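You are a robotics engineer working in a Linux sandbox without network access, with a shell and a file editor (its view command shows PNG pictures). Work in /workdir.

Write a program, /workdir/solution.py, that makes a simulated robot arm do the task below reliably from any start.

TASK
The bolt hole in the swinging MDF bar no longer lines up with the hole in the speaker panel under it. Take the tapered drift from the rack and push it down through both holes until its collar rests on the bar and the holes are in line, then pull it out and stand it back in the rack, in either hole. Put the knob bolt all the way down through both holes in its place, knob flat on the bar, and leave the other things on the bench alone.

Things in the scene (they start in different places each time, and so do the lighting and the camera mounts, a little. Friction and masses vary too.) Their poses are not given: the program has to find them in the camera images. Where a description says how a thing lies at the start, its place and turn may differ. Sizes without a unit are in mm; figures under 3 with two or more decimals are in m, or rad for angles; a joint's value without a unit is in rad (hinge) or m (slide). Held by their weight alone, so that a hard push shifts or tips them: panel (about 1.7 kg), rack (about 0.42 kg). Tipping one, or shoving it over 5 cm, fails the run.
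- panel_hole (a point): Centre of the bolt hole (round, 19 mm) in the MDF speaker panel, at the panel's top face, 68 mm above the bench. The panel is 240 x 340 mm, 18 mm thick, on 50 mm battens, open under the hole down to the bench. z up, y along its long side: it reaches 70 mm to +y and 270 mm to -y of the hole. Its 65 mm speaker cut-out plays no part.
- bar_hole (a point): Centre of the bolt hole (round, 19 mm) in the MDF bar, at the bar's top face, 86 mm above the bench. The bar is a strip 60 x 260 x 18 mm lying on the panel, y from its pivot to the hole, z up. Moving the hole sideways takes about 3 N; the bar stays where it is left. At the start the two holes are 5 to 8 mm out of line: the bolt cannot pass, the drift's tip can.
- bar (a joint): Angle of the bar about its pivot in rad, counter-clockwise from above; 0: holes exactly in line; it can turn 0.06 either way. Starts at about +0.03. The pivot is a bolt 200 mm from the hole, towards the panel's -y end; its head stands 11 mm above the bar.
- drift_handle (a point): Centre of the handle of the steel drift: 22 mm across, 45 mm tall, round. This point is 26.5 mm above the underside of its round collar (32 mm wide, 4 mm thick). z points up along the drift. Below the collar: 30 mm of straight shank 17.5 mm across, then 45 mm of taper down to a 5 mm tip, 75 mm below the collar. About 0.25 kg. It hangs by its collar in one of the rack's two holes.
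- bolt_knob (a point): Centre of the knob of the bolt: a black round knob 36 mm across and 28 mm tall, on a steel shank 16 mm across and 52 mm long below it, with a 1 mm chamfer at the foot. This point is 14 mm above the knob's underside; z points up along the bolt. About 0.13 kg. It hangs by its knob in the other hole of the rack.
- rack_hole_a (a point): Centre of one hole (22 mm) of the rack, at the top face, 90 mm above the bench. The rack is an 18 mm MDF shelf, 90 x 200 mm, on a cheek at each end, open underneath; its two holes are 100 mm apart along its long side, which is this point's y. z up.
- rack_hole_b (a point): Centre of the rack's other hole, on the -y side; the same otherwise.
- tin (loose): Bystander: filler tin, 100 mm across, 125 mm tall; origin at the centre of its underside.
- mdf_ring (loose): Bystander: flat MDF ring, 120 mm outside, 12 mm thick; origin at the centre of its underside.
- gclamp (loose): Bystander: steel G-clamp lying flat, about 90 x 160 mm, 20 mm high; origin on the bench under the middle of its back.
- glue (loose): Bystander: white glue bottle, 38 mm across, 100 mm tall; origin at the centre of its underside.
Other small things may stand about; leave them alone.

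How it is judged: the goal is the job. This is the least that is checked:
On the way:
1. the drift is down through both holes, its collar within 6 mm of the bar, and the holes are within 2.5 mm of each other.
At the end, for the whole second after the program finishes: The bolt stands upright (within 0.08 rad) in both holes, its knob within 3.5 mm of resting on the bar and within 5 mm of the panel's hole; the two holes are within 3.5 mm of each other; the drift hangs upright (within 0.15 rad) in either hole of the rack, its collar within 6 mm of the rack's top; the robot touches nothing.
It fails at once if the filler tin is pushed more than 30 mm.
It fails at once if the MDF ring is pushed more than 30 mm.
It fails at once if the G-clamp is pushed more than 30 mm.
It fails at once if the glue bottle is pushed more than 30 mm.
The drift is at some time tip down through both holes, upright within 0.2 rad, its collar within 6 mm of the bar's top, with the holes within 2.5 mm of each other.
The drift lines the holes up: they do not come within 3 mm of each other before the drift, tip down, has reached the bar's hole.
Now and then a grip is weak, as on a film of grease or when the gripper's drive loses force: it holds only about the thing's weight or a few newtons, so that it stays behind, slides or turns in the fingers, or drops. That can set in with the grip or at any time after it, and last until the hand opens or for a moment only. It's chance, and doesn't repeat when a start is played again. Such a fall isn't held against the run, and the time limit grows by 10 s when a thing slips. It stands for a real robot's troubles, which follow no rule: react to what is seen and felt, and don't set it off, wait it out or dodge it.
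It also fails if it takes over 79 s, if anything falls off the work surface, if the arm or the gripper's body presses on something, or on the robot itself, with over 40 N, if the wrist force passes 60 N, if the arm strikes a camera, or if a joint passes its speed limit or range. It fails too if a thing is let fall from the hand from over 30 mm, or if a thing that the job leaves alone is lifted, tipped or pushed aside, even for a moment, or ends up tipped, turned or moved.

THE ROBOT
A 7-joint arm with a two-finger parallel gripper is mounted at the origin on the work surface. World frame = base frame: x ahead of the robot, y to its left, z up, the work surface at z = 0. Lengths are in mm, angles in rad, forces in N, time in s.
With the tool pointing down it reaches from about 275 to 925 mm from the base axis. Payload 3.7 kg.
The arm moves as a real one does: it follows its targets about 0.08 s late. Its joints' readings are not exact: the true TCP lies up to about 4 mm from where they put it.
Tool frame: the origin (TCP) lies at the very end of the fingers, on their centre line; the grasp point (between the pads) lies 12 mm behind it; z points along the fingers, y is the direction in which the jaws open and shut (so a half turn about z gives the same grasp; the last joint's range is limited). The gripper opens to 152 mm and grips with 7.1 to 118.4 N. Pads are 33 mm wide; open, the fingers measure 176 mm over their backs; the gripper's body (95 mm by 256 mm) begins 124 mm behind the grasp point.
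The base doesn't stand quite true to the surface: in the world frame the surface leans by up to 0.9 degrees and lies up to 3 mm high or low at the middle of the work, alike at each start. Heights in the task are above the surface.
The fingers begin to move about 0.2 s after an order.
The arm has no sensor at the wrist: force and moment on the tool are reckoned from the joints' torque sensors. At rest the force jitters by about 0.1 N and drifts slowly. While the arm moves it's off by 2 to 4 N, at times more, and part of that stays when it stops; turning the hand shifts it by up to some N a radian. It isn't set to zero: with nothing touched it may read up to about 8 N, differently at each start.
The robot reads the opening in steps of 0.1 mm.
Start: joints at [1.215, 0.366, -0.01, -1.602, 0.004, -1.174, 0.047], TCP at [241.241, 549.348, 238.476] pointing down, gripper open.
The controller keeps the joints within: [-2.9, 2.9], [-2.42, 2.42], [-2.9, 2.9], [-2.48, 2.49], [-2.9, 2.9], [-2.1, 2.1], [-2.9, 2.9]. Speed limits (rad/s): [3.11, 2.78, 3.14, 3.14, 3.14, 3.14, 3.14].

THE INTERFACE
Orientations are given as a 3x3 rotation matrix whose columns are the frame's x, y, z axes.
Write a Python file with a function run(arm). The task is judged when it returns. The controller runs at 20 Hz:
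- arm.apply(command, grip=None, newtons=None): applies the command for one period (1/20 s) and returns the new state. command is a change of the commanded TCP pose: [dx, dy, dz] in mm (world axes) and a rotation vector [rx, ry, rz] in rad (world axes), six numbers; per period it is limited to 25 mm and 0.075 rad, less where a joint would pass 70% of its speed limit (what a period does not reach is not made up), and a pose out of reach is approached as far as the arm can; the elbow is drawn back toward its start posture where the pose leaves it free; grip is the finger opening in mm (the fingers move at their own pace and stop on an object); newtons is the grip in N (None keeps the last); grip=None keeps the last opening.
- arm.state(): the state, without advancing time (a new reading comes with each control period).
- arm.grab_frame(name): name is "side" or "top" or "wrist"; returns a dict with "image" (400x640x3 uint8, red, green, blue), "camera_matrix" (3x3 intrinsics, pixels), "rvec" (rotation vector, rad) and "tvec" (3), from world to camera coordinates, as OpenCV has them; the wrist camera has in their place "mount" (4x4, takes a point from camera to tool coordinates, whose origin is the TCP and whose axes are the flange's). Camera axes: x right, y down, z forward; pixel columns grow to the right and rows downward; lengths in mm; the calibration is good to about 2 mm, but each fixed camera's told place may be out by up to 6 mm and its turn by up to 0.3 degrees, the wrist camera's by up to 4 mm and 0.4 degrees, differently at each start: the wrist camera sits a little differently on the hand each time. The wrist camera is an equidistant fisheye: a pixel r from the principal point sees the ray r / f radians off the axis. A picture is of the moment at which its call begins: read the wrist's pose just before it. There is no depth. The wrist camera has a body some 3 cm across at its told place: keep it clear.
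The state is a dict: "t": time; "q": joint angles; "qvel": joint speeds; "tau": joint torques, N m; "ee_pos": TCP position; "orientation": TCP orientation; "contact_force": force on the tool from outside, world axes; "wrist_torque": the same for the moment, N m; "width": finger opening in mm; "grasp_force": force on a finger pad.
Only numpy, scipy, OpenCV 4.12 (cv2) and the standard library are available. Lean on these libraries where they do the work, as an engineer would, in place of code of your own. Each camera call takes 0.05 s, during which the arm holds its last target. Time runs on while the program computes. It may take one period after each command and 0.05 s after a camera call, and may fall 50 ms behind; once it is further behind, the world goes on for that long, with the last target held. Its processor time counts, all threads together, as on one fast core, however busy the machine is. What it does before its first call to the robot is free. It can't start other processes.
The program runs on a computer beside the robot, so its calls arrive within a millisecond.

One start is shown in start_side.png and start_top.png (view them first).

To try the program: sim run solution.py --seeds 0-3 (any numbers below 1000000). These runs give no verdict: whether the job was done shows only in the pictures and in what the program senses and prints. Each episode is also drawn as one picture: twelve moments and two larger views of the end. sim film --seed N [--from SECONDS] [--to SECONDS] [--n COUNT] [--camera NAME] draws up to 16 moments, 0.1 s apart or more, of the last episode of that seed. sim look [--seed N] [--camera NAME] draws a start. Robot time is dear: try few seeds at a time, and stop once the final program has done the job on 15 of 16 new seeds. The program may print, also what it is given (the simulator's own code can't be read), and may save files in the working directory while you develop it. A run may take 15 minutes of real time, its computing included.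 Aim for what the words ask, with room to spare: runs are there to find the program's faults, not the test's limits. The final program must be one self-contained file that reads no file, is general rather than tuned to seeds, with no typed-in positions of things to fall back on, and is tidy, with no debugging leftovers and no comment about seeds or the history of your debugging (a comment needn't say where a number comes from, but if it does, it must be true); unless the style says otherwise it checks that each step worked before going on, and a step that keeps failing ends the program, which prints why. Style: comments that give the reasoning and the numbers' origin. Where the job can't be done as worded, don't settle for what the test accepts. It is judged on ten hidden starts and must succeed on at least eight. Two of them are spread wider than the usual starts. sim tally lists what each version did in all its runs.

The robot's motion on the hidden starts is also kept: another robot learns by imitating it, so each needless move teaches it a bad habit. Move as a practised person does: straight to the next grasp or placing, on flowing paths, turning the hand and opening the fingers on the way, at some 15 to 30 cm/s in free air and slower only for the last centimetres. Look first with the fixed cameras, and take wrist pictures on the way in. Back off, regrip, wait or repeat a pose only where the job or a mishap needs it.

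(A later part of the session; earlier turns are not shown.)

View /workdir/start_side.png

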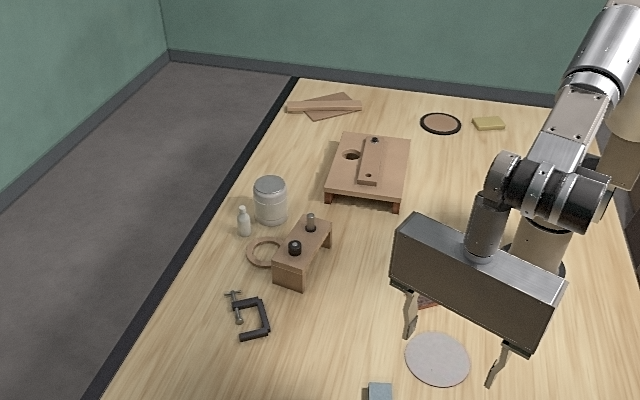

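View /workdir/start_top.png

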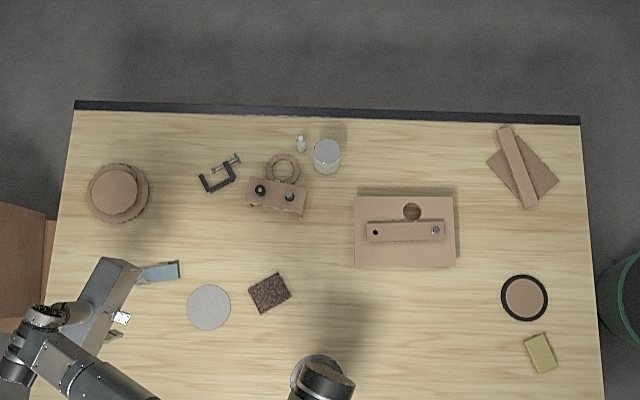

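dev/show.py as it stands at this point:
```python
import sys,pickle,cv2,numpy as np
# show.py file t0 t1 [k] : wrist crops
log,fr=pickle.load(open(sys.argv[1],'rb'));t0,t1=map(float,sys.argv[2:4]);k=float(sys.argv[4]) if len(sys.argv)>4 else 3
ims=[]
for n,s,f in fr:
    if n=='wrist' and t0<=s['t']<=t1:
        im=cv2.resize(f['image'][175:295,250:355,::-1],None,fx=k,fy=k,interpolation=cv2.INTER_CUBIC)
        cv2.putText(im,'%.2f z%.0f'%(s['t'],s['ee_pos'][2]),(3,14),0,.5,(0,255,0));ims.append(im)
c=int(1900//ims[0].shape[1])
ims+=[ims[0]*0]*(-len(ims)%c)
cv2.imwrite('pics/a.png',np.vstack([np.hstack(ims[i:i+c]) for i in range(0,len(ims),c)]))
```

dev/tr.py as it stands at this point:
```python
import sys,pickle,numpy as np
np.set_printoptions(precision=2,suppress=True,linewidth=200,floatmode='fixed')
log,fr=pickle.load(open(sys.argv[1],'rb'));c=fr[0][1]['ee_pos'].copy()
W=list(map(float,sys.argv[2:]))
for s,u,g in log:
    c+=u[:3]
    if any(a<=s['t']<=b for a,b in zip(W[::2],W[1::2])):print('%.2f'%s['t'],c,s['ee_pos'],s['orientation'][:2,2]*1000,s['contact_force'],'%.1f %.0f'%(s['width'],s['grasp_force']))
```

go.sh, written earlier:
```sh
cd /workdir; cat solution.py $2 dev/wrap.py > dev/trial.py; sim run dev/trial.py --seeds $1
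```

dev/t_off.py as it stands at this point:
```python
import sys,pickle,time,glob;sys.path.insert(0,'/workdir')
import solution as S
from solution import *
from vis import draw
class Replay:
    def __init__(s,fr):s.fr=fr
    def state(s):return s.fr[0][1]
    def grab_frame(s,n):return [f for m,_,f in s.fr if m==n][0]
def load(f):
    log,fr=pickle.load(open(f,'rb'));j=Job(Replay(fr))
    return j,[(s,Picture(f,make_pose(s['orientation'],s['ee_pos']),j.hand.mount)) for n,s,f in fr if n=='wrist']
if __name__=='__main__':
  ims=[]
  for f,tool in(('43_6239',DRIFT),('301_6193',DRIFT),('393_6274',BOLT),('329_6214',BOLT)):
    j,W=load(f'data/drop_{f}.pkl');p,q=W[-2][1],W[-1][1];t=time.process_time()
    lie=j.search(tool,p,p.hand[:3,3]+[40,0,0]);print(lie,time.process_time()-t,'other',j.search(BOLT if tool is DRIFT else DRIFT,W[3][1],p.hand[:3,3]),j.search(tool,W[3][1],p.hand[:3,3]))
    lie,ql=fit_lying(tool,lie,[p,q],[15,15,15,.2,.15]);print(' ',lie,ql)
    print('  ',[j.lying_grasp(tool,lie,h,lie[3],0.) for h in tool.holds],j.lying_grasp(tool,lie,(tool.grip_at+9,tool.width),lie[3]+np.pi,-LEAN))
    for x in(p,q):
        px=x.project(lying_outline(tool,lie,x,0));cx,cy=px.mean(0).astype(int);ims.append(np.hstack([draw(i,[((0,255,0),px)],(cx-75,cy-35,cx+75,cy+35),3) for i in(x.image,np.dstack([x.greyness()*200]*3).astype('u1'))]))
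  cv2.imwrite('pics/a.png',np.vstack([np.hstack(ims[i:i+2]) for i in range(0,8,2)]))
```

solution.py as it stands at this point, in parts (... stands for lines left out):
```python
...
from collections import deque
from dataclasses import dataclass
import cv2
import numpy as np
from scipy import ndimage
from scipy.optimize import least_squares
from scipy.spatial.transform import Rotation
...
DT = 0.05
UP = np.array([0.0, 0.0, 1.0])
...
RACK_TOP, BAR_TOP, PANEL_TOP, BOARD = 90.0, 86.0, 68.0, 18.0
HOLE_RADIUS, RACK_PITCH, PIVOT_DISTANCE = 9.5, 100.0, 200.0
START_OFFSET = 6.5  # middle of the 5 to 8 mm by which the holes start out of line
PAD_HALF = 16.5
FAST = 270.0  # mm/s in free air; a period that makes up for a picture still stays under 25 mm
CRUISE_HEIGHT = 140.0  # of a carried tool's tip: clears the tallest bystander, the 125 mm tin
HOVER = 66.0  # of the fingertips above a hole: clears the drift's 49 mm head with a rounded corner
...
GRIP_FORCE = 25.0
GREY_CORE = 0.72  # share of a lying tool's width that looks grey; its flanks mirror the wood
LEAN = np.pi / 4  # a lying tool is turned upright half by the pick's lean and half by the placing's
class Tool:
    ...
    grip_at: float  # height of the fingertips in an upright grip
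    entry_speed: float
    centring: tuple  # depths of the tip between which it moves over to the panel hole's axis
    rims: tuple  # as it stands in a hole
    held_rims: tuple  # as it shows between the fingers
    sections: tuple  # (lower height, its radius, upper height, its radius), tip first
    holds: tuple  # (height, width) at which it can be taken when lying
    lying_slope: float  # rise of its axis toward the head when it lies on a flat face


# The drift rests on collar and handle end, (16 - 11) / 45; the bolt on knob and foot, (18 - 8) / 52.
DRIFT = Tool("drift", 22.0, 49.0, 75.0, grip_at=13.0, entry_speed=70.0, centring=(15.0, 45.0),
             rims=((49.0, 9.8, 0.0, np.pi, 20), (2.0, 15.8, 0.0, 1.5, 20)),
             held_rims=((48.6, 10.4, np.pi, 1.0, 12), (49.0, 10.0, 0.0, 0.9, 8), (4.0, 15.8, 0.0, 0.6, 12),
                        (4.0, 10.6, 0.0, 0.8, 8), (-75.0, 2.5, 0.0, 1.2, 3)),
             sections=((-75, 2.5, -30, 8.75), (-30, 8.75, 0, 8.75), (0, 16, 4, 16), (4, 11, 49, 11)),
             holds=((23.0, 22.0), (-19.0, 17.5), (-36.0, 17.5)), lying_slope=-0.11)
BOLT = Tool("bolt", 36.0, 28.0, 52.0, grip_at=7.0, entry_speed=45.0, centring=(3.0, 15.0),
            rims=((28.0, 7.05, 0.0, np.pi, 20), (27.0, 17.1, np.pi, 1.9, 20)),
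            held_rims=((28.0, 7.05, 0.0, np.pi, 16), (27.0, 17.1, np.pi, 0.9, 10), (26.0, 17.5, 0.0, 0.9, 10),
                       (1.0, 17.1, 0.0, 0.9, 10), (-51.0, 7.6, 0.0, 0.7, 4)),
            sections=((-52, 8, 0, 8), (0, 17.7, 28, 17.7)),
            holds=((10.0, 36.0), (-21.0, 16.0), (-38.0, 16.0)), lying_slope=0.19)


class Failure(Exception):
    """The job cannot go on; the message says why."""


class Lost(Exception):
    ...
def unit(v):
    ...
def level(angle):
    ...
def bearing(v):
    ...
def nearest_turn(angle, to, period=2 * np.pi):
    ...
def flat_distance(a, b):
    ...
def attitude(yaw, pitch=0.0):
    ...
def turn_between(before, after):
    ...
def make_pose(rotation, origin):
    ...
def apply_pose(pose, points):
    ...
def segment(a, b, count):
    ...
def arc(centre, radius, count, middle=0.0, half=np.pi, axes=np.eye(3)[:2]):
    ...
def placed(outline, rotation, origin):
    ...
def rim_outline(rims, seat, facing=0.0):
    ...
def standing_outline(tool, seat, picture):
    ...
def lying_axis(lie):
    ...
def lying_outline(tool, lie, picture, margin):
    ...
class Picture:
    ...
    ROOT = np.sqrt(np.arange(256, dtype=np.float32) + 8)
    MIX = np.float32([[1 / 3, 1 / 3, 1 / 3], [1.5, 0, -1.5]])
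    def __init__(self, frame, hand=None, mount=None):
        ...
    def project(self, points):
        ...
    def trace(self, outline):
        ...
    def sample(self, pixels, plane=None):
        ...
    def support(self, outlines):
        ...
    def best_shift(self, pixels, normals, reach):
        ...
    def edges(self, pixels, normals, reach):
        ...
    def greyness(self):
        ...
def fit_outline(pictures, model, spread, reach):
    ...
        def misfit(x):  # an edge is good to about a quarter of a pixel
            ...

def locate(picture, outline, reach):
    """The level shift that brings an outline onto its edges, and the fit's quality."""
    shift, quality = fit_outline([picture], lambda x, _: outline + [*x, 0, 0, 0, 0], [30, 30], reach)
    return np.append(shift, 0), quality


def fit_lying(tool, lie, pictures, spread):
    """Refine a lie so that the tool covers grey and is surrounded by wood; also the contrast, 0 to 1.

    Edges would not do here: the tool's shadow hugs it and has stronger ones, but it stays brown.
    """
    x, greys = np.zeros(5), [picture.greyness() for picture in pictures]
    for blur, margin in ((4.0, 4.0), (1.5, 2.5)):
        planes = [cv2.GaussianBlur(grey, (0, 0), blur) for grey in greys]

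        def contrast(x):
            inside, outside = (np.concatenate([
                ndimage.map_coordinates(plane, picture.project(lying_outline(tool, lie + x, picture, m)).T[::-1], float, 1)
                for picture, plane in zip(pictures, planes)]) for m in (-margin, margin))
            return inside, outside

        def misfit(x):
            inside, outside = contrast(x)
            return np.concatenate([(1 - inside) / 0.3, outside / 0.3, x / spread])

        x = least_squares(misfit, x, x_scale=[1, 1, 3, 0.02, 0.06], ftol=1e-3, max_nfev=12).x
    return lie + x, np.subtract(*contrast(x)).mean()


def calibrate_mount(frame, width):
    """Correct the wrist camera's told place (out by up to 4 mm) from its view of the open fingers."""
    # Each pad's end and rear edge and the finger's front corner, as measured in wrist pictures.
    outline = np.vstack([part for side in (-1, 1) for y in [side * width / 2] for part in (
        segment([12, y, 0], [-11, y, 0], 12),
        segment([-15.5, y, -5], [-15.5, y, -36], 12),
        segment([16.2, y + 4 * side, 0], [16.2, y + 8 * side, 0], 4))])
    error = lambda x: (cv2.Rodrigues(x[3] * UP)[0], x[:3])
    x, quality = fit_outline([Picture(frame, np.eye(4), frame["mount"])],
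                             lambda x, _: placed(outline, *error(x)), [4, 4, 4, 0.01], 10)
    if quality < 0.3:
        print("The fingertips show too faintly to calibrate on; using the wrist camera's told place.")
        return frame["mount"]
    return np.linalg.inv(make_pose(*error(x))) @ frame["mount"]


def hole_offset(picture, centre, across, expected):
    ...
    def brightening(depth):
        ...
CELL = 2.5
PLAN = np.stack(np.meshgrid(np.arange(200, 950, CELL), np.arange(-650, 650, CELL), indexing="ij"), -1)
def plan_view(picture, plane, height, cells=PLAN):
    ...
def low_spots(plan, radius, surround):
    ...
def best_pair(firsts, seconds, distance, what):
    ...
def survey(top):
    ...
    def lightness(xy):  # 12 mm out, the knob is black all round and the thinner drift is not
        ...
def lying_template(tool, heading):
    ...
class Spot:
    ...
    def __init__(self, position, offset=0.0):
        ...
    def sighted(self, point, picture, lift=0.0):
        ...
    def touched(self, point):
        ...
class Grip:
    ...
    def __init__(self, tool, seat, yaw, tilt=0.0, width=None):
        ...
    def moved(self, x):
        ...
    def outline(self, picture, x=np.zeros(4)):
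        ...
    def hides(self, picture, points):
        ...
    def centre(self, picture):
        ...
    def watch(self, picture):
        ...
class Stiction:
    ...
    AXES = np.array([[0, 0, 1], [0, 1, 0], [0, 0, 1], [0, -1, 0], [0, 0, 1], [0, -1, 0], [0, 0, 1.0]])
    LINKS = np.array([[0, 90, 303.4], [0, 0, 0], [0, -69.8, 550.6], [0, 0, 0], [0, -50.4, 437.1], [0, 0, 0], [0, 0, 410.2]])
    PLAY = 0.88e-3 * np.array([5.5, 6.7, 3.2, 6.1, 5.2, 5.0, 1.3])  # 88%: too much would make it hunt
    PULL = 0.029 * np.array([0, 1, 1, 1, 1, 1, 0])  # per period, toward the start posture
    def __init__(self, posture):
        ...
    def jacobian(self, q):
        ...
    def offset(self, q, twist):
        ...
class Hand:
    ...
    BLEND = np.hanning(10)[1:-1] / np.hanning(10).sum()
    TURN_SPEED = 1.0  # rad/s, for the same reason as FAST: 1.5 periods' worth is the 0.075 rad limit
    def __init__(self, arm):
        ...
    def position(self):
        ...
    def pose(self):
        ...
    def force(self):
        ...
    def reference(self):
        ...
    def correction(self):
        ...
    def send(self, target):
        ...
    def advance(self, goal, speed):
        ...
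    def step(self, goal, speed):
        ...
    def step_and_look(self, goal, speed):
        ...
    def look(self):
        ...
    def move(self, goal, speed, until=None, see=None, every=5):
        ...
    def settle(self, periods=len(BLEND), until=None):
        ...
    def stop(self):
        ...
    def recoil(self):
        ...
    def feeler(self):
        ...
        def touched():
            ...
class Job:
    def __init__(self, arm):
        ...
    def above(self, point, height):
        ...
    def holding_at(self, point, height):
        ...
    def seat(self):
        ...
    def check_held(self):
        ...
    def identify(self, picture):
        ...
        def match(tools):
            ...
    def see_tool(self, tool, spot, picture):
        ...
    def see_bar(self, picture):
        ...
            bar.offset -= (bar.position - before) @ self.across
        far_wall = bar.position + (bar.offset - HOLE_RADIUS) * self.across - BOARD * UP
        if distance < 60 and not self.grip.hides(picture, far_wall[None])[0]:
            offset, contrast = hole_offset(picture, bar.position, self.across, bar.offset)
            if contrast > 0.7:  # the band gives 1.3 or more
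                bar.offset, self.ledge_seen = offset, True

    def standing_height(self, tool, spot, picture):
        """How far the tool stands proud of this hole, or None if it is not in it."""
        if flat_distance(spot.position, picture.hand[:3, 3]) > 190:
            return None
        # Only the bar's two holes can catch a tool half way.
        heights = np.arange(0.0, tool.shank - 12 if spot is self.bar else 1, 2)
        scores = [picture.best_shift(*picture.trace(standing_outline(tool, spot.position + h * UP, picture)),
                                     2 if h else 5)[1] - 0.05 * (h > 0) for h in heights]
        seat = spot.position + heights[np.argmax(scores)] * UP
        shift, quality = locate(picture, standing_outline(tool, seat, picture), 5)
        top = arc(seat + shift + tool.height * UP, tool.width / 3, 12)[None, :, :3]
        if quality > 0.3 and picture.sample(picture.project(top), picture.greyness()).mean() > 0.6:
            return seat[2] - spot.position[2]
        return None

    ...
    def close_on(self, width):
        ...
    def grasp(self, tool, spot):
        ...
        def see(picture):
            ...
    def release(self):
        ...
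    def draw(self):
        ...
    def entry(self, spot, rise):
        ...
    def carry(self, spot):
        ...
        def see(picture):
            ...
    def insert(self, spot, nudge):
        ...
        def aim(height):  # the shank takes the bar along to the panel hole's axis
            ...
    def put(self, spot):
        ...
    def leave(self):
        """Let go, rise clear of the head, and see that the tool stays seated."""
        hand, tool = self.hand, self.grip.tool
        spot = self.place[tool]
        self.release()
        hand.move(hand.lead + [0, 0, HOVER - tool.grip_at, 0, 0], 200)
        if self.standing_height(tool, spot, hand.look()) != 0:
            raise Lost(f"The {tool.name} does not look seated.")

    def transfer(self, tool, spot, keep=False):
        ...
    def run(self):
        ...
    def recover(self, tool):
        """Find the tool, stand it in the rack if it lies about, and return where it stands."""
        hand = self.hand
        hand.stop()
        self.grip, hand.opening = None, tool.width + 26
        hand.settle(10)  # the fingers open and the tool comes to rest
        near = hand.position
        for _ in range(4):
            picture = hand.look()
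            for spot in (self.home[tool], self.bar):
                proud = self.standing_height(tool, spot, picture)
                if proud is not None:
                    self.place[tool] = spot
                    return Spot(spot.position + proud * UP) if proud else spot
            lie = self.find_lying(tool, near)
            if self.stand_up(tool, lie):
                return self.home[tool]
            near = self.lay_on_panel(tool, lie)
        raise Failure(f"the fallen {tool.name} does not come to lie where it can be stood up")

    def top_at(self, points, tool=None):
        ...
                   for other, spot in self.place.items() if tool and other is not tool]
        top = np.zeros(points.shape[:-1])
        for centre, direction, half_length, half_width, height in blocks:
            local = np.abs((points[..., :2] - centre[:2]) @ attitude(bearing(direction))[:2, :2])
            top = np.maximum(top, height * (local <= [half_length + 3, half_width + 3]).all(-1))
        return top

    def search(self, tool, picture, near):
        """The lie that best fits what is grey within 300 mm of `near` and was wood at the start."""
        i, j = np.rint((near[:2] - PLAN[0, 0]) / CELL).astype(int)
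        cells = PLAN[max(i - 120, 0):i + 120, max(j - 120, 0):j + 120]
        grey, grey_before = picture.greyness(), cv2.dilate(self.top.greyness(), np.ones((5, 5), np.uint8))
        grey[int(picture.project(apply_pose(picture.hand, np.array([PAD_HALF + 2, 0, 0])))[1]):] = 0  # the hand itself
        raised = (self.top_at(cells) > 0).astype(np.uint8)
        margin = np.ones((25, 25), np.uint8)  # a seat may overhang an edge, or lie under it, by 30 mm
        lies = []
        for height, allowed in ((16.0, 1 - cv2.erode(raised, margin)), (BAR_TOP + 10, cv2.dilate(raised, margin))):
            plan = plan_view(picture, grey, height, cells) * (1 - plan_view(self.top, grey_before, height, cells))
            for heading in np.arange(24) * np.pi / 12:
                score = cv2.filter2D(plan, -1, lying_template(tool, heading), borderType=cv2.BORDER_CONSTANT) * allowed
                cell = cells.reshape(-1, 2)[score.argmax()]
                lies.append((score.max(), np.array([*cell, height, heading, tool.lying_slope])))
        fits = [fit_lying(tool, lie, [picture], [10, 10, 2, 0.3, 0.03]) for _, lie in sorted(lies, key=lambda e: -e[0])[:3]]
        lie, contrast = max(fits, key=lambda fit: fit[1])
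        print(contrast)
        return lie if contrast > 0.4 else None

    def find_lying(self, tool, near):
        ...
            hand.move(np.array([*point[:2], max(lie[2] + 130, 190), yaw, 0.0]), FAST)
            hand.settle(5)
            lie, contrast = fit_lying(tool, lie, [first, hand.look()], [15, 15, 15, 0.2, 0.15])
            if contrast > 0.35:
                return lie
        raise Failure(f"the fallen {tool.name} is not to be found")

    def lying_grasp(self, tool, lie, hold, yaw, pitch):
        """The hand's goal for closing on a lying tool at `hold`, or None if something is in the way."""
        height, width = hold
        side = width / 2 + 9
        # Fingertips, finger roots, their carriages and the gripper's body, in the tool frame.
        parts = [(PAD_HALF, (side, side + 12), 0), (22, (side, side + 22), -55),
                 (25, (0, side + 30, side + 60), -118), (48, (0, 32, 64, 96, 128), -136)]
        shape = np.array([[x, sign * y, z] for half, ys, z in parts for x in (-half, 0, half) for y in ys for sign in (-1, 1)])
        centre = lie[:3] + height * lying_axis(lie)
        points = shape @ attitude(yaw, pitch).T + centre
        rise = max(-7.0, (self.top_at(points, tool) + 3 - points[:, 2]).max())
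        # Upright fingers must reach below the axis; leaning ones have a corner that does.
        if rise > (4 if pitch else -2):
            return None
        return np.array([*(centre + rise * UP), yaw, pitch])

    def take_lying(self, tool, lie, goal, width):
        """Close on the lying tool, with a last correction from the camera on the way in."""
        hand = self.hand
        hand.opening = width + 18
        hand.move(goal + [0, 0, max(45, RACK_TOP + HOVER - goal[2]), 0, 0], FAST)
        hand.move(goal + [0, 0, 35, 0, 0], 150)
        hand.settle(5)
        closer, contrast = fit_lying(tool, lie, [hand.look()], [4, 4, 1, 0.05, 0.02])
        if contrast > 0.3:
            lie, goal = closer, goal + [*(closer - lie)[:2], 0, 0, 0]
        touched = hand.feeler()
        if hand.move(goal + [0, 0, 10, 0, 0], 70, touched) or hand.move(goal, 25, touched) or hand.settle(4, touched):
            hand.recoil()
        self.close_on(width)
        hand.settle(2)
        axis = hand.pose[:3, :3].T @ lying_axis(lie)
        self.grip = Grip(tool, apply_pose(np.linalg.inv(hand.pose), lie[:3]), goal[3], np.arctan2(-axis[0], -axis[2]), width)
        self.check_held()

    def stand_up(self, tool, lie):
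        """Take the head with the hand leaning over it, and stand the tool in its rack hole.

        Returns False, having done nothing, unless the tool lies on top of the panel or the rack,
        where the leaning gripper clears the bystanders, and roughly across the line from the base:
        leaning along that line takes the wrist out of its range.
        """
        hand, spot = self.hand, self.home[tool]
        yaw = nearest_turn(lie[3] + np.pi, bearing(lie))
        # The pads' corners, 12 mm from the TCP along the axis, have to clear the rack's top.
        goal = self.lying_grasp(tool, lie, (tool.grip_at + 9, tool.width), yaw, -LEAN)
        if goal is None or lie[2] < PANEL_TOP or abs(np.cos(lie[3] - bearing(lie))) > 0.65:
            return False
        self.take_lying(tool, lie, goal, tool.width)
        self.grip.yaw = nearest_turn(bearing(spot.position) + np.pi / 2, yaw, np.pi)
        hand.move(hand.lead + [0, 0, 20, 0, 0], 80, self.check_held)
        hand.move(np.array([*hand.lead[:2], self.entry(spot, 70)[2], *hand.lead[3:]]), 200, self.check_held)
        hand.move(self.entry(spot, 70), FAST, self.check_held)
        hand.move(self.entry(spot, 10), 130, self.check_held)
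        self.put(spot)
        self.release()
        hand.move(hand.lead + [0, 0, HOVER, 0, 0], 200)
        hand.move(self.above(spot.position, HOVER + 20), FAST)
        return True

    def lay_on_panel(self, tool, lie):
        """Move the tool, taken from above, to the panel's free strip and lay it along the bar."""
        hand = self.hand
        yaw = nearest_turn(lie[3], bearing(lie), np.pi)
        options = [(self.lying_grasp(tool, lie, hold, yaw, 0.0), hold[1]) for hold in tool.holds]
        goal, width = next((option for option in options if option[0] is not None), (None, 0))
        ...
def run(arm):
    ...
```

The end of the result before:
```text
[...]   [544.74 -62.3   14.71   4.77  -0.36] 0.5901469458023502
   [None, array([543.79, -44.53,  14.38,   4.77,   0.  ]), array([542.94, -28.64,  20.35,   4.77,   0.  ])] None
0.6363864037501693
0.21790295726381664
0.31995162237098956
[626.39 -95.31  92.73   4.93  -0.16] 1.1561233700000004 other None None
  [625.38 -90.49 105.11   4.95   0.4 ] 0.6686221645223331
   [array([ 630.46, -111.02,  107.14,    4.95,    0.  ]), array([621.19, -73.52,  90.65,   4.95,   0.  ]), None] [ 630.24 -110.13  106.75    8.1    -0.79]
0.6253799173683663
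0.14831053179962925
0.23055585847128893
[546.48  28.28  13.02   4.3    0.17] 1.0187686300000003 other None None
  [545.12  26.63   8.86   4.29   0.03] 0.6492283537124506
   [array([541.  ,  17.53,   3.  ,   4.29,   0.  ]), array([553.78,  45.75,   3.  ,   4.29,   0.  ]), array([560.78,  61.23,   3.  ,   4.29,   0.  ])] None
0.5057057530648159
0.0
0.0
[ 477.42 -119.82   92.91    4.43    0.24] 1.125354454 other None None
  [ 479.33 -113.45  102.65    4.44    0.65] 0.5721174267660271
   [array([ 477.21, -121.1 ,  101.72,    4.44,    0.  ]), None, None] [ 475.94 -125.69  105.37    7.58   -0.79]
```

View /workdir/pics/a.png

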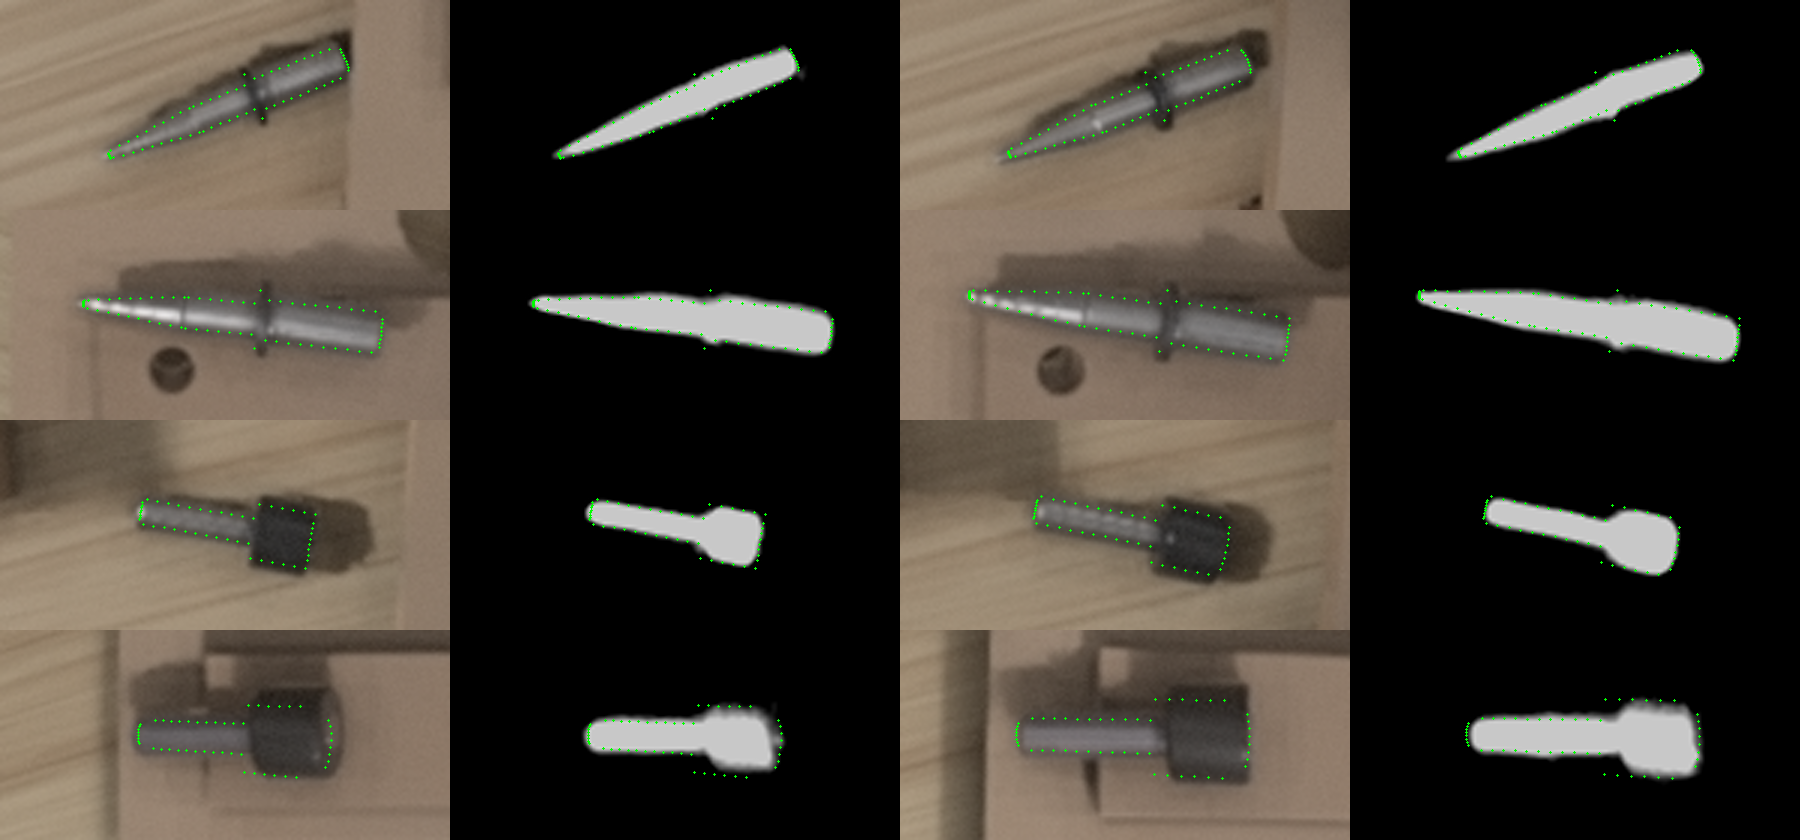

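```bash
cd /workdir; python3 - <<'E'
s=open('solution.py').read()
def rep(a,b):
    global s
    assert a in s,a
    s=s.replace(a,b)
rep("    lying_slope: float  # rise of its axis toward the head when it lies on a flat face\n","    balance: float  # height of its centre of mass, reckoned from its sizes and weight\n")
rep("# The drift rests on collar and handle end, (16 - 11) / 45; the bolt on knob and foot, (18 - 8) / 52.\n","")
rep("lying_slope=-0.11","balance=4.0");rep("lying_slope=0.19","balance=-11.0")
a=s.index('def fit_lying');b=s.index('def calibrate_mount')
s=s[:a]+'''def fit_lying(tool, lie, picture, spread):
    """Shift and turn a lie so that the tool covers grey amid wood; also the contrast, 0 to 1.

    Edges would not do here: the tool's shadow hugs it and has stronger ones, but it stays brown.
    """
    x, grey = np.zeros(3), picture.greyness()
    moved = lambda x: lie + [x[0], x[1], 0, x[2], 0]
    for blur, margin in ((4.0, 4.0), (1.5, 2.5)):
        plane = cv2.GaussianBlur(grey, (0, 0), blur)

        def inside_and_outside(x):
            return [ndimage.map_coordinates(plane, picture.project(lying_outline(tool, moved(x), picture, m)).T[::-1], float, 1)
                    for m in (-margin, margin)]

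        def misfit(x):
            inside, outside = inside_and_outside(x)
            return np.concatenate([(1 - inside) / 0.3, outside / 0.3, x / [spread, spread, spread / 40]])

        x = least_squares(misfit, x, x_scale=[1, 1, 0.02], ftol=1e-3, max_nfev=10).x
    return moved(x), np.subtract(*inside_and_outside(x)).mean()


'''+s[b:]
rep('''    def search(self''','''    def rested(self, tool, lie):
        """The lie with the height and slope that bring its centre of mass lowest on what is under it.

        Also tells whether that is one flat face.
        """
        along, radius = np.vstack([np.linspace(section[:2], section[2:], 8) for section in tool.sections]).T
        sides = np.array([-0.8, -0.4, 0.0, 0.4, 0.8])[:, None]
        top = self.top_at(lie[:3] + along[:, None] * level(lie[3]) + (sides * radius)[..., None] * level(lie[3] + np.pi / 2))
        if lie[2] < PANEL_TOP / 2:  # on the bench, perhaps partly under a board
            top = np.zeros_like(top)
        needed = (top + radius * np.sqrt(1 - sides ** 2)).max(0) + self.bar.position[2] - BAR_TOP
        slopes = np.linspace(-0.8, 0.8, 161)
        heights = (needed - np.outer(slopes, along)).max(1)
        best = np.argmin(heights + slopes * tool.balance)
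        return np.array([*lie[:2], heights[best], lie[3], np.arctan(slopes[best])]), np.ptp(top) == 0

    def search(self''')
rep("heading, tool.lying_slope]","heading, 0.0]")
a=s.index("        fits = [");b=s.index('    def lying_grasp')
s=s[:a]+'''        fits = [fit_lying(tool, self.rested(tool, lie)[0], picture, 12) for _, lie in sorted(lies, key=lambda e: -e[0])[:3]]
        lie, contrast = max(fits, key=lambda fit: fit[1])
        if contrast < 0.4:  # lying tools give 0.5 or more, other things about 0.3 at most
            return None
        return fit_lying(tool, self.rested(tool, lie)[0], picture, 12)[0]

    def find_lying(self, tool, near):
        """Look down on where the tool fell."""
        hand = self.hand
        yaw = hand.lead[3]
        hand.move(np.array([*hand.lead[:2], max(hand.lead[2], RACK_TOP + HOVER + 15), *hand.lead[3:]]), 200)
        for back in (50, 200, -80):  # the camera sees ahead of the hand; its body hides what is behind
            point = near - back * level(yaw)
            point = point * max(1, 330 / np.hypot(*point[:2]))  # the arm reaches in to 275 mm
            hand.move(np.array([*point[:2], 240.0, yaw, 0.0]), FAST)
            hand.settle(5)
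            lie = self.search(tool, hand.look(), near)
            if lie is not None:
                return lie
        raise Failure(f"the fallen {tool.name} is not to be found")

'''+s[b:]
rep("fit_lying(tool, lie, [hand.look()], [4, 4, 1, 0.05, 0.02])","fit_lying(tool, lie, hand.look(), 5)")
rep("if goal is None or lie[2] < PANEL_TOP or abs","if goal is None or lie[2] < PANEL_TOP or not self.rested(tool, lie)[1] or abs")
rep('''lies on top of the panel or the rack,
        where the leaning gripper clears the bystanders, and roughly across the line from the base:
        leaning''','''lies flat on top of a board, where
        the leaning gripper clears the bystanders, and roughly across the line from the base:
        leaning''')
open('solution.py','w').write(s)
s=open('dev/t_off.py').read()
rep("lie,ql=fit_lying(tool,lie,[p,q],[15,15,15,.2,.15]);","lie,ql=fit_lying(tool,lie,q,5);")
open('dev/t_off.py','w').write(s)
E
python3 dev/t_off.py
cat > dev/f_log.py <<'E'

def _trace(cls,name,show=lambda *a:''):
    f=getattr(cls,name)
    def g(self,*a,**k):
        r=f(self,*a,**k);print('%.2f'%self.hand.state['t'],name,r if r is not None else '',show(self,*a));return r
    setattr(cls,name,g)
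_last={}
_rc=Hand.recoil
def _recoil(self):
    _last['p']=apply_pose(self.pose,_job[0].grip.seat) if _job[0].grip else self.position;_last['f']=self.force;_rc(self)
Hand.recoil=_recoil
_job=[];_ji=Job.__init__
def _init(self,arm):_job.append(self);_ji(self,arm);print('layout',self.bar.position,self.home[DRIFT].position,self.home[BOLT].position)
Job.__init__=_init
_trace(Job,'grasp',lambda s,t,sp:f"{t.name} {sp.position} n={len(sp.rays)} seat {s.grip.seat}")
_trace(Job,'carry',lambda s,sp:f"{sp.position} off {sp.offset:.1f} ledge {s.ledge_seen} from {sp.seen_from:.0f}")
_trace(Job,'insert',lambda s,sp,n:f"{_last['p']} F {_last['f']} nudge {n}")
_trace(Job,'standing_height');_trace(Job,'search');_trace(Job,'stand_up');_trace(Job,'lay_on_panel');_trace(Job,'take_lying',lambda s,*a:f"{s.grip.seat} {s.grip.tilt:.2f} w {s.hand.state['width']:.1f} {s.hand.position}")
E
bash dev/go.sh 8-11 dev/f_log.py
```

```text
[546.95 -57.67  48.25   4.83   0.55] 1.0824153179999998 other None None
  [545.88 -50.49  48.25   4.84   0.55] 0.5682536448710189
   [array([548.35, -69.97,  53.23,   4.84,   0.  ]), array([543.85, -34.4 ,  31.36,   4.84,   0.  ]), array([542.02, -20.  ,  22.5 ,   4.84,   0.  ])] [548.25 -69.12  52.71   7.98  -0.79]
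[626.4  -94.08 102.44   4.93  -0.11] 0.9471440019999999 other None None
  [625.25 -92.43 102.44   4.92  -0.11] 0.6735254066143224
   [array([ 629.96, -114.8 ,   92.93,    4.92,    0.  ]), array([621.36, -73.95,  97.52,   4.92,   0.  ]), array([617.88, -57.41,  99.38,   4.92,   0.  ])] [ 629.76 -113.83  100.67    8.06   -0.79]
[546.92  28.13  17.7    4.3    0.18] 0.9199045120000005 other None None
  [545.52  27.3   17.7    4.29   0.18] 0.6821259586755118
   [array([541.48,  18.32,  12.47,   4.29,   0.  ]), array([554.01,  46.14,   6.98,   4.29,   0.  ]), array([560.88,  61.4 ,   3.97,   4.29,   0.  ])] None
[ 479.   -117.35  103.7     4.45    0.49] 0.9773788850000003 other None None
  [ 478.01 -116.68  103.7     4.43    0.49] 0.5894990577757092
   [array([ 475.55, -125.17,  101.38,    4.43,    0.  ]), array([483.18, -98.86,  89.  ,   4.43,   0.  ]), None] [ 474.08 -130.26  104.19    7.57   -0.79]
seed 8: ran (20.9 s)
  peaks (forces smoothed over 0.04 s; joint_speed as a share of its limit): {'wrist_N': 33.95, 'joint_speed': 0.21}
  printed:
    layout [462.5 -65.   86. ] [587.72 379.38  90.  ] [567.5 285.   90. ]
    2.80 grasp  drift [588.66 386.5   90.98] n=3 seat [-0.04 -0.14 13.55]
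    5.60 carry  [465.12 -64.06  85.83] off 7.7 ledge True from 13
    7.35 insert True [473.01 -61.93  86.52] F [-6.43  5.86 17.15] nudge [0. 0. 0.]
    10.10 carry  [588.66 386.5   90.98] off 0.0 ledge True from inf
    11.90 insert True [588.76 386.44  90.98] F [-3.2   1.96 10.54] nudge [0. 0. 0.]
    12.55 standing_height 0.0 
    14.10 grasp  bolt [564.78 288.69  89.86] n=2 seat [ 0.24 -0.16  6.85]
    16.45 carry  [472.21 -62.09  86.41] off 0.8 ledge True from 2
    18.55 insert True [473.42 -61.67  83.16] F [-4.25  6.15 35.96] nudge [0. 0. 0.]
    19.20 standing_height 0.0 
    Done: the bolt is seated through both holes and the drift is back in the rack.
    /workdir/data/r_270_6234.pkl
seed 9: ran (24.6 s, 1.5 s of it while the program computed)
  peaks (forces smoothed over 0.04 s; joint_speed as a share of its limit): {'wrist_N': 28.36, 'joint_speed': 0.22}
  printed:
    layout [447.5 -40.   86. ] [523.1  233.06  90.  ] [555. 330.  90.]
    2.95 grasp  drift [523.13 239.43  90.61] n=3 seat [-0.33  0.05 13.7 ]
    5.10 carry  [444.16 -43.79  86.32] off 6.5 ledge False from 19
    6.95 insert True [451.24 -42.01  85.87] F [-5.87 -1.64 24.2 ] nudge [0. 0. 0.]
    9.10 carry  [523.13 239.43  90.61] off 0.0 ledge True from inf
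    10.95 insert True [523.27 239.39  90.19] F [-5.14 -0.4  24.21] nudge [0. 0. 0.]
    11.60 standing_height 0.0 
    13.15 grasp  bolt [550.86 337.94  89.39] n=2 seat [-0.77 -0.13  6.91]
    15.75 carry  [450.88 -41.8   86.06] off 0.3 ledge True from 1
    17.70 insert True [451.4  -41.59  84.84] F [-4.86  0.71 25.63] nudge [0. 0. 0.]
    18.35 standing_height  
    The bolt does not look seated.
    18.95 standing_height  
    18.95 standing_height  
    19.85 search  
    20.88 search  
    22.62 search  
    Stopped: the fallen bolt is not to be found.
    /workdir/data/r_244_6320.pkl
seed 10: ran (23.6 s)
  peaks (forces smoothed over 0.04 s; joint_speed as a share of its limit): {'wrist_N': 19.16, 'joint_speed': 0.21}
  printed:
    layout [ 537.5 -167.5   86. ] [565.47 151.18  90.  ] [570. 250.  90.]
    3.25 grasp  drift [567.72 154.51  89.68] n=3 seat [ 0.18 -0.2  13.61]
    The drift has slid 9 mm and turned 0.02 rad in the fingers.
    The drift has slid -14 mm and turned 0.15 rad in the fingers.
    5.45 insert True [567.53 154.58  73.85] F [1.92 4.58 3.07] nudge [0. 0. 0.]
    6.75 grasp  drift [566.81 154.27  89.68] n=1 seat [ 0.03 -0.03 14.2 ]
    9.00 carry  [ 542.28 -168.52   84.84] off 7.1 ledge True from 13
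    10.80 insert True [ 549.64 -170.33   85.14] F [-2.51  3.34 21.68] nudge [0. 0. 0.]
    13.05 carry  [566.81 154.27  89.68] off 0.0 ledge True from inf
    14.85 insert True [566.83 154.16  89.67] F [-0.1   3.94 11.77] nudge [0. 0. 0.]
    15.50 standing_height 0.0 
    17.05 grasp  bolt [571.71 255.    89.81] n=2 seat [0.02 0.03 6.97]
    19.60 carry  [ 548.17 -170.02   84.97] off 1.5 ledge True from 16
    21.25 insert True [ 549.81 -170.43   85.15] F [ 0.76  3.63 14.41] nudge [0. 0. 0.]
    21.90 standing_height 0.0 
    Done: the bolt is seated through both holes and the drift is back in the rack.
    /workdir/data/r_263_6036.pkl
seed 11: ran (20.2 s)
  peaks (forces smoothed over 0.04 s; joint_speed as a share of its limit): {'wrist_N': 25.81, 'joint_speed': 0.26}
  printed:
    layout [ 430.  -232.5   86. ] [456.14  66.9   90.  ] [435.  162.5  90. ]
    3.35 grasp  drift [469.35  65.14  92.69] n=2 seat [-0.35 -0.19 13.67]
    5.50 carry  [ 439.49 -237.51   86.  ] off 7.1 ledge True from 16
    7.15 insert True [ 446.34 -238.88   88.43] F [-3.76  9.83 13.88] nudge [0. 0. 0.]
    9.30 carry  [469.35  65.14  92.69] off 0.0 ledge True from inf
    11.10 insert True [469.4   65.12  92.67] F [-4.07  3.31 11.19] nudge [0. 0. 0.]
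    11.75 standing_height 0.0 
    13.40 grasp  bolt [441.81 164.52  90.  ] n=1 seat [ 0.47 -0.05  6.64]
    15.95 carry  [ 445.41 -239.42   88.79] off 0.7 ledge True from 3
    17.85 insert True [ 446.13 -239.53   85.2 ] F [-3.92  7.78 23.54] nudge [0. 0. 0.]
    18.50 standing_height 0.0 
    Done: the bolt is seated through both holes and the drift is back in the rack.
    /workdir/data/r_134_6176.pkl
seed 8 drawn, picture: /workdir/pics/film_35_8.png
seed 9 drawn, picture: /workdir/pics/film_35_9.png
seed 10 drawn, picture: /workdir/pics/film_35_10.png
seed 11 drawn, picture: /workdir/pics/film_35_11.png
4 run
```

```bash
cd /workdir; python3 dev/show.py data/r_263_6036.pkl 3.1 6.8 2.5; cp pics/a.png pics/b.png; python3 dev/show.py data/r_244_6320.pkl 17.7 19 3;  python3 -c "
import cv2,numpy as np
a,b=cv2.imread('pics/a.png'),cv2.imread('pics/b.png');cv2.imwrite('pics/a.png',np.vstack([cv2.copyMakeBorder(x,0,0,0,1900-x.shape[1],0) for x in(b,a)]))"; python3 dev/tr.py data/r_263_6036.pkl 3.2 6.2 | awk 'NR%2'; cat > dev/t2.py <<'E'
from t_off import *
np.set_printoptions(precision=2,suppress=True)
for f,tool,t,pos in(('244_6320',BOLT,18.2,[451.4,-41.6,84.84]),('244_6320',DRIFT,11.5,[523.3,239.4,90.2]),('270_6234',BOLT,19.1,[473.4,-61.7,83.2]),('134_6176',DRIFT,11.65,[469.4,65.1,92.7])):
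  j,W=load(f'data/r_{f}.pkl')
  for s,p in W:
    if t<s['t']<t+.8:
        seat=np.array(pos);sh,q=locate(p,standing_outline(tool,seat,p),5);top=arc(seat+sh+tool.height*UP,tool.width/3,12)[None,:,:3]
        print(f,s['t'],s['ee_pos'],sh,q,p.sample(p.project(top),p.greyness()).mean(),np.array([p.best_shift(*p.trace(standing_outline(tool,seat+h*UP,p)),2 if h else 5)[1] for h in range(0,30,4)]))
E
python3 dev/t2.py
```

View /workdir/pics/a.png

```text
3.20 [567.86 154.76 104.52] [567.79 154.56 103.29] [-0.07 -0.18] [1.77 3.02 4.65] 21.5 25
3.35 [566.39 154.08 104.54] [567.56 155.06 103.57] [-0.06  0.39] [1.60 4.63 1.41] 21.7 12
3.45 [570.98 155.88 111.10] [568.10 154.79 104.88] [0.96 0.21] [3.01 4.09 0.04] 21.7 11
3.55 [570.62 155.68 120.37] [566.35 154.41 109.40] [-2.80 -0.60] [ 1.71  3.63 -3.29] 21.7 11
3.70 [566.87 153.89 119.83] [569.22 155.16 121.45] [2.70 1.21] [2.56 4.62 3.57] 21.7 11
3.80 [564.69 153.17 117.14] [568.95 154.94 122.57] [3.86 1.32] [2.77 4.36 4.37] 21.7 11
3.90 [565.70 153.35 113.54] [567.12 154.64 120.29] [1.85 0.87] [1.65 4.20 2.04] 21.7 11
4.00 [565.58 153.19 110.33] [568.20 154.82 119.03] [3.40 1.49] [2.49 3.08 3.74] 21.7 11
4.10 [565.04 153.18 109.07] [568.03 154.69 115.92] [2.66 1.28] [2.88 4.91 2.28] 21.7 11
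4.20 [565.98 153.40 107.93] [566.75 154.35 112.76] [-0.31  0.12] [2.30 3.77 3.61] 21.7 11
4.30 [566.75 153.74 107.52] [567.06 154.27 110.40] [-1.69 -0.68] [2.47 4.91 2.81] 21.7 11
4.40 [566.73 153.95 106.66] [567.35 154.21 108.76] [-1.60 -0.83] [2.56 3.11 3.13] 21.7 11
4.50 [566.91 154.03 105.53] [567.19 154.26 107.41] [-1.30 -0.70] [2.10 2.40 3.32] 21.7 11
4.60 [567.11 154.05 104.23] [567.25 154.29 106.21] [-0.86 -0.49] [1.70 2.43 2.79] 21.7 11
4.70 [567.03 154.03 102.82] [567.51 154.42 105.09] [ 0.01 -0.05] [0.64 2.57 2.28] 21.7 11
4.80 [566.97 153.98 101.35] [567.49 154.45 103.54] [0.26 0.10] [0.36 3.41 3.32] 21.7 11
4.90 [567.10 153.96  99.83] [567.28 154.50 101.53] [-0.40 -0.02] [1.19 3.67 2.39] 21.7 11
5.00 [567.22 153.94  98.31] [567.35 154.48  99.87] [-0.56 -0.07] [1.87 4.05 2.73] 21.7 11
5.10 [567.15 153.94  97.07] [567.44 154.47  98.41] [-0.45 -0.03] [1.35 4.37 2.91] 21.7 11
5.20 [567.37 154.04  97.12] [567.40 154.48  97.38] [-0.38  0.02] [1.10 3.75 2.96] 21.7 11
5.30 [568.08 154.31  99.10] [567.36 154.48  96.77] [-0.62 -0.05] [1.64 4.01 2.84] 21.7 11
5.40 [567.36 154.31 102.08] [567.30 154.38  96.38] [-1.19 -0.35] [1.82 4.34 2.67] 21.7 11
5.55 [567.17 154.16 100.04] [568.25 154.51  98.39] [2.02 0.64] [-0.14  3.44  0.84] 21.7 11
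5.65 [567.32 154.19  98.87] [567.45 154.31  98.33] [1.22 0.32] [0.09 3.72 3.45] 21.7 11
5.75 [568.10 154.29  98.14] [567.12 154.34  98.01] [0.36 0.17] [0.35 3.36 2.25] 35.6 0
5.90 [566.11 153.83  99.05] [567.42 154.35  97.80] [0.09 0.09] [0.95 4.11 1.30] 47.4 0
6.00 [571.39 155.74 105.62] [566.28 153.98  99.02] [-2.44 -0.78] [2.11 3.89 0.54] 47.9 0
6.10 [570.56 155.27 109.78] [566.73 154.38 104.25] [-2.42 -0.56] [0.86 2.98 0.88] 48.0 0
6.20 [566.24 153.55 105.70] [568.33 154.76 109.43] [1.58 0.61] [0.12 3.74 1.24] 48.0 0
244_6320 18.3 [450.74 -42.31 111.74] [-0.24  0.04  0.  ] 0.65889310367345 0.20127483 [0.9  0.89 0.75 0.42 0.29 0.29 0.28 0.28]
244_6320 18.9 [453.06 -41.69 137.59] [0.23 0.15 0.  ] 0.626249755948424 0.14489119 [0.91 0.91 0.79 0.48 0.34 0.28 0.3  0.31]
244_6320 11.55 [522.91 239.39 121.38] [-0.84  0.15  0.  ] 0.4073022922177062 1.0 [0.72 0.73 0.73 0.61 0.44 0.34 0.29 0.29]
244_6320 11.85 [527.3  246.66 158.83] [-0.06  0.45  0.  ] 0.4542326252200842 1.0 [0.75 0.76 0.76 0.67 0.52 0.39 0.33 0.33]
244_6320 12.1 [546.04 301.49 157.07] [ 1.06 -1.47  0.  ] 0.14919342285561735 0.0 [0.3  0.3  0.3  0.27 0.23 0.25 0.28 0.34]
270_6234 19.15 [470.86 -62.49 109.55] [-0.58 -0.02  0.  ] 0.621264053847234 1.0 [0.95 0.95 0.88 0.59 0.37 0.3  0.29 0.29]
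134_6176 11.7 [468.84  64.89 124.66] [-1.35 -0.26  0.  ] 0.4747787923682819 1.0 [0.89 0.87 0.86 0.79 0.64 0.52 0.42 0.36]
134_6176 12.0 [466.88  72.61 160.75] [-1.38  1.13  0.  ] 0.4092120075115212 1.0 [0.82 0.8  0.79 0.77 0.73 0.66 0.57 0.51]
134_6176 12.25 [448.02 123.86 157.89] [-2.49  2.18  0.  ] 0.2896060830986607 1.0 [0.81 0.78 0.76 0.69 0.64 0.58 0.51 0.45]
134_6176 12.45 [437.04 159.39 148.92] [-1.99  2.11  0.  ] 0.5979594992310435 1.0 [0.92 0.88 0.77 0.64 0.51 0.42 0.36 0.33]
```

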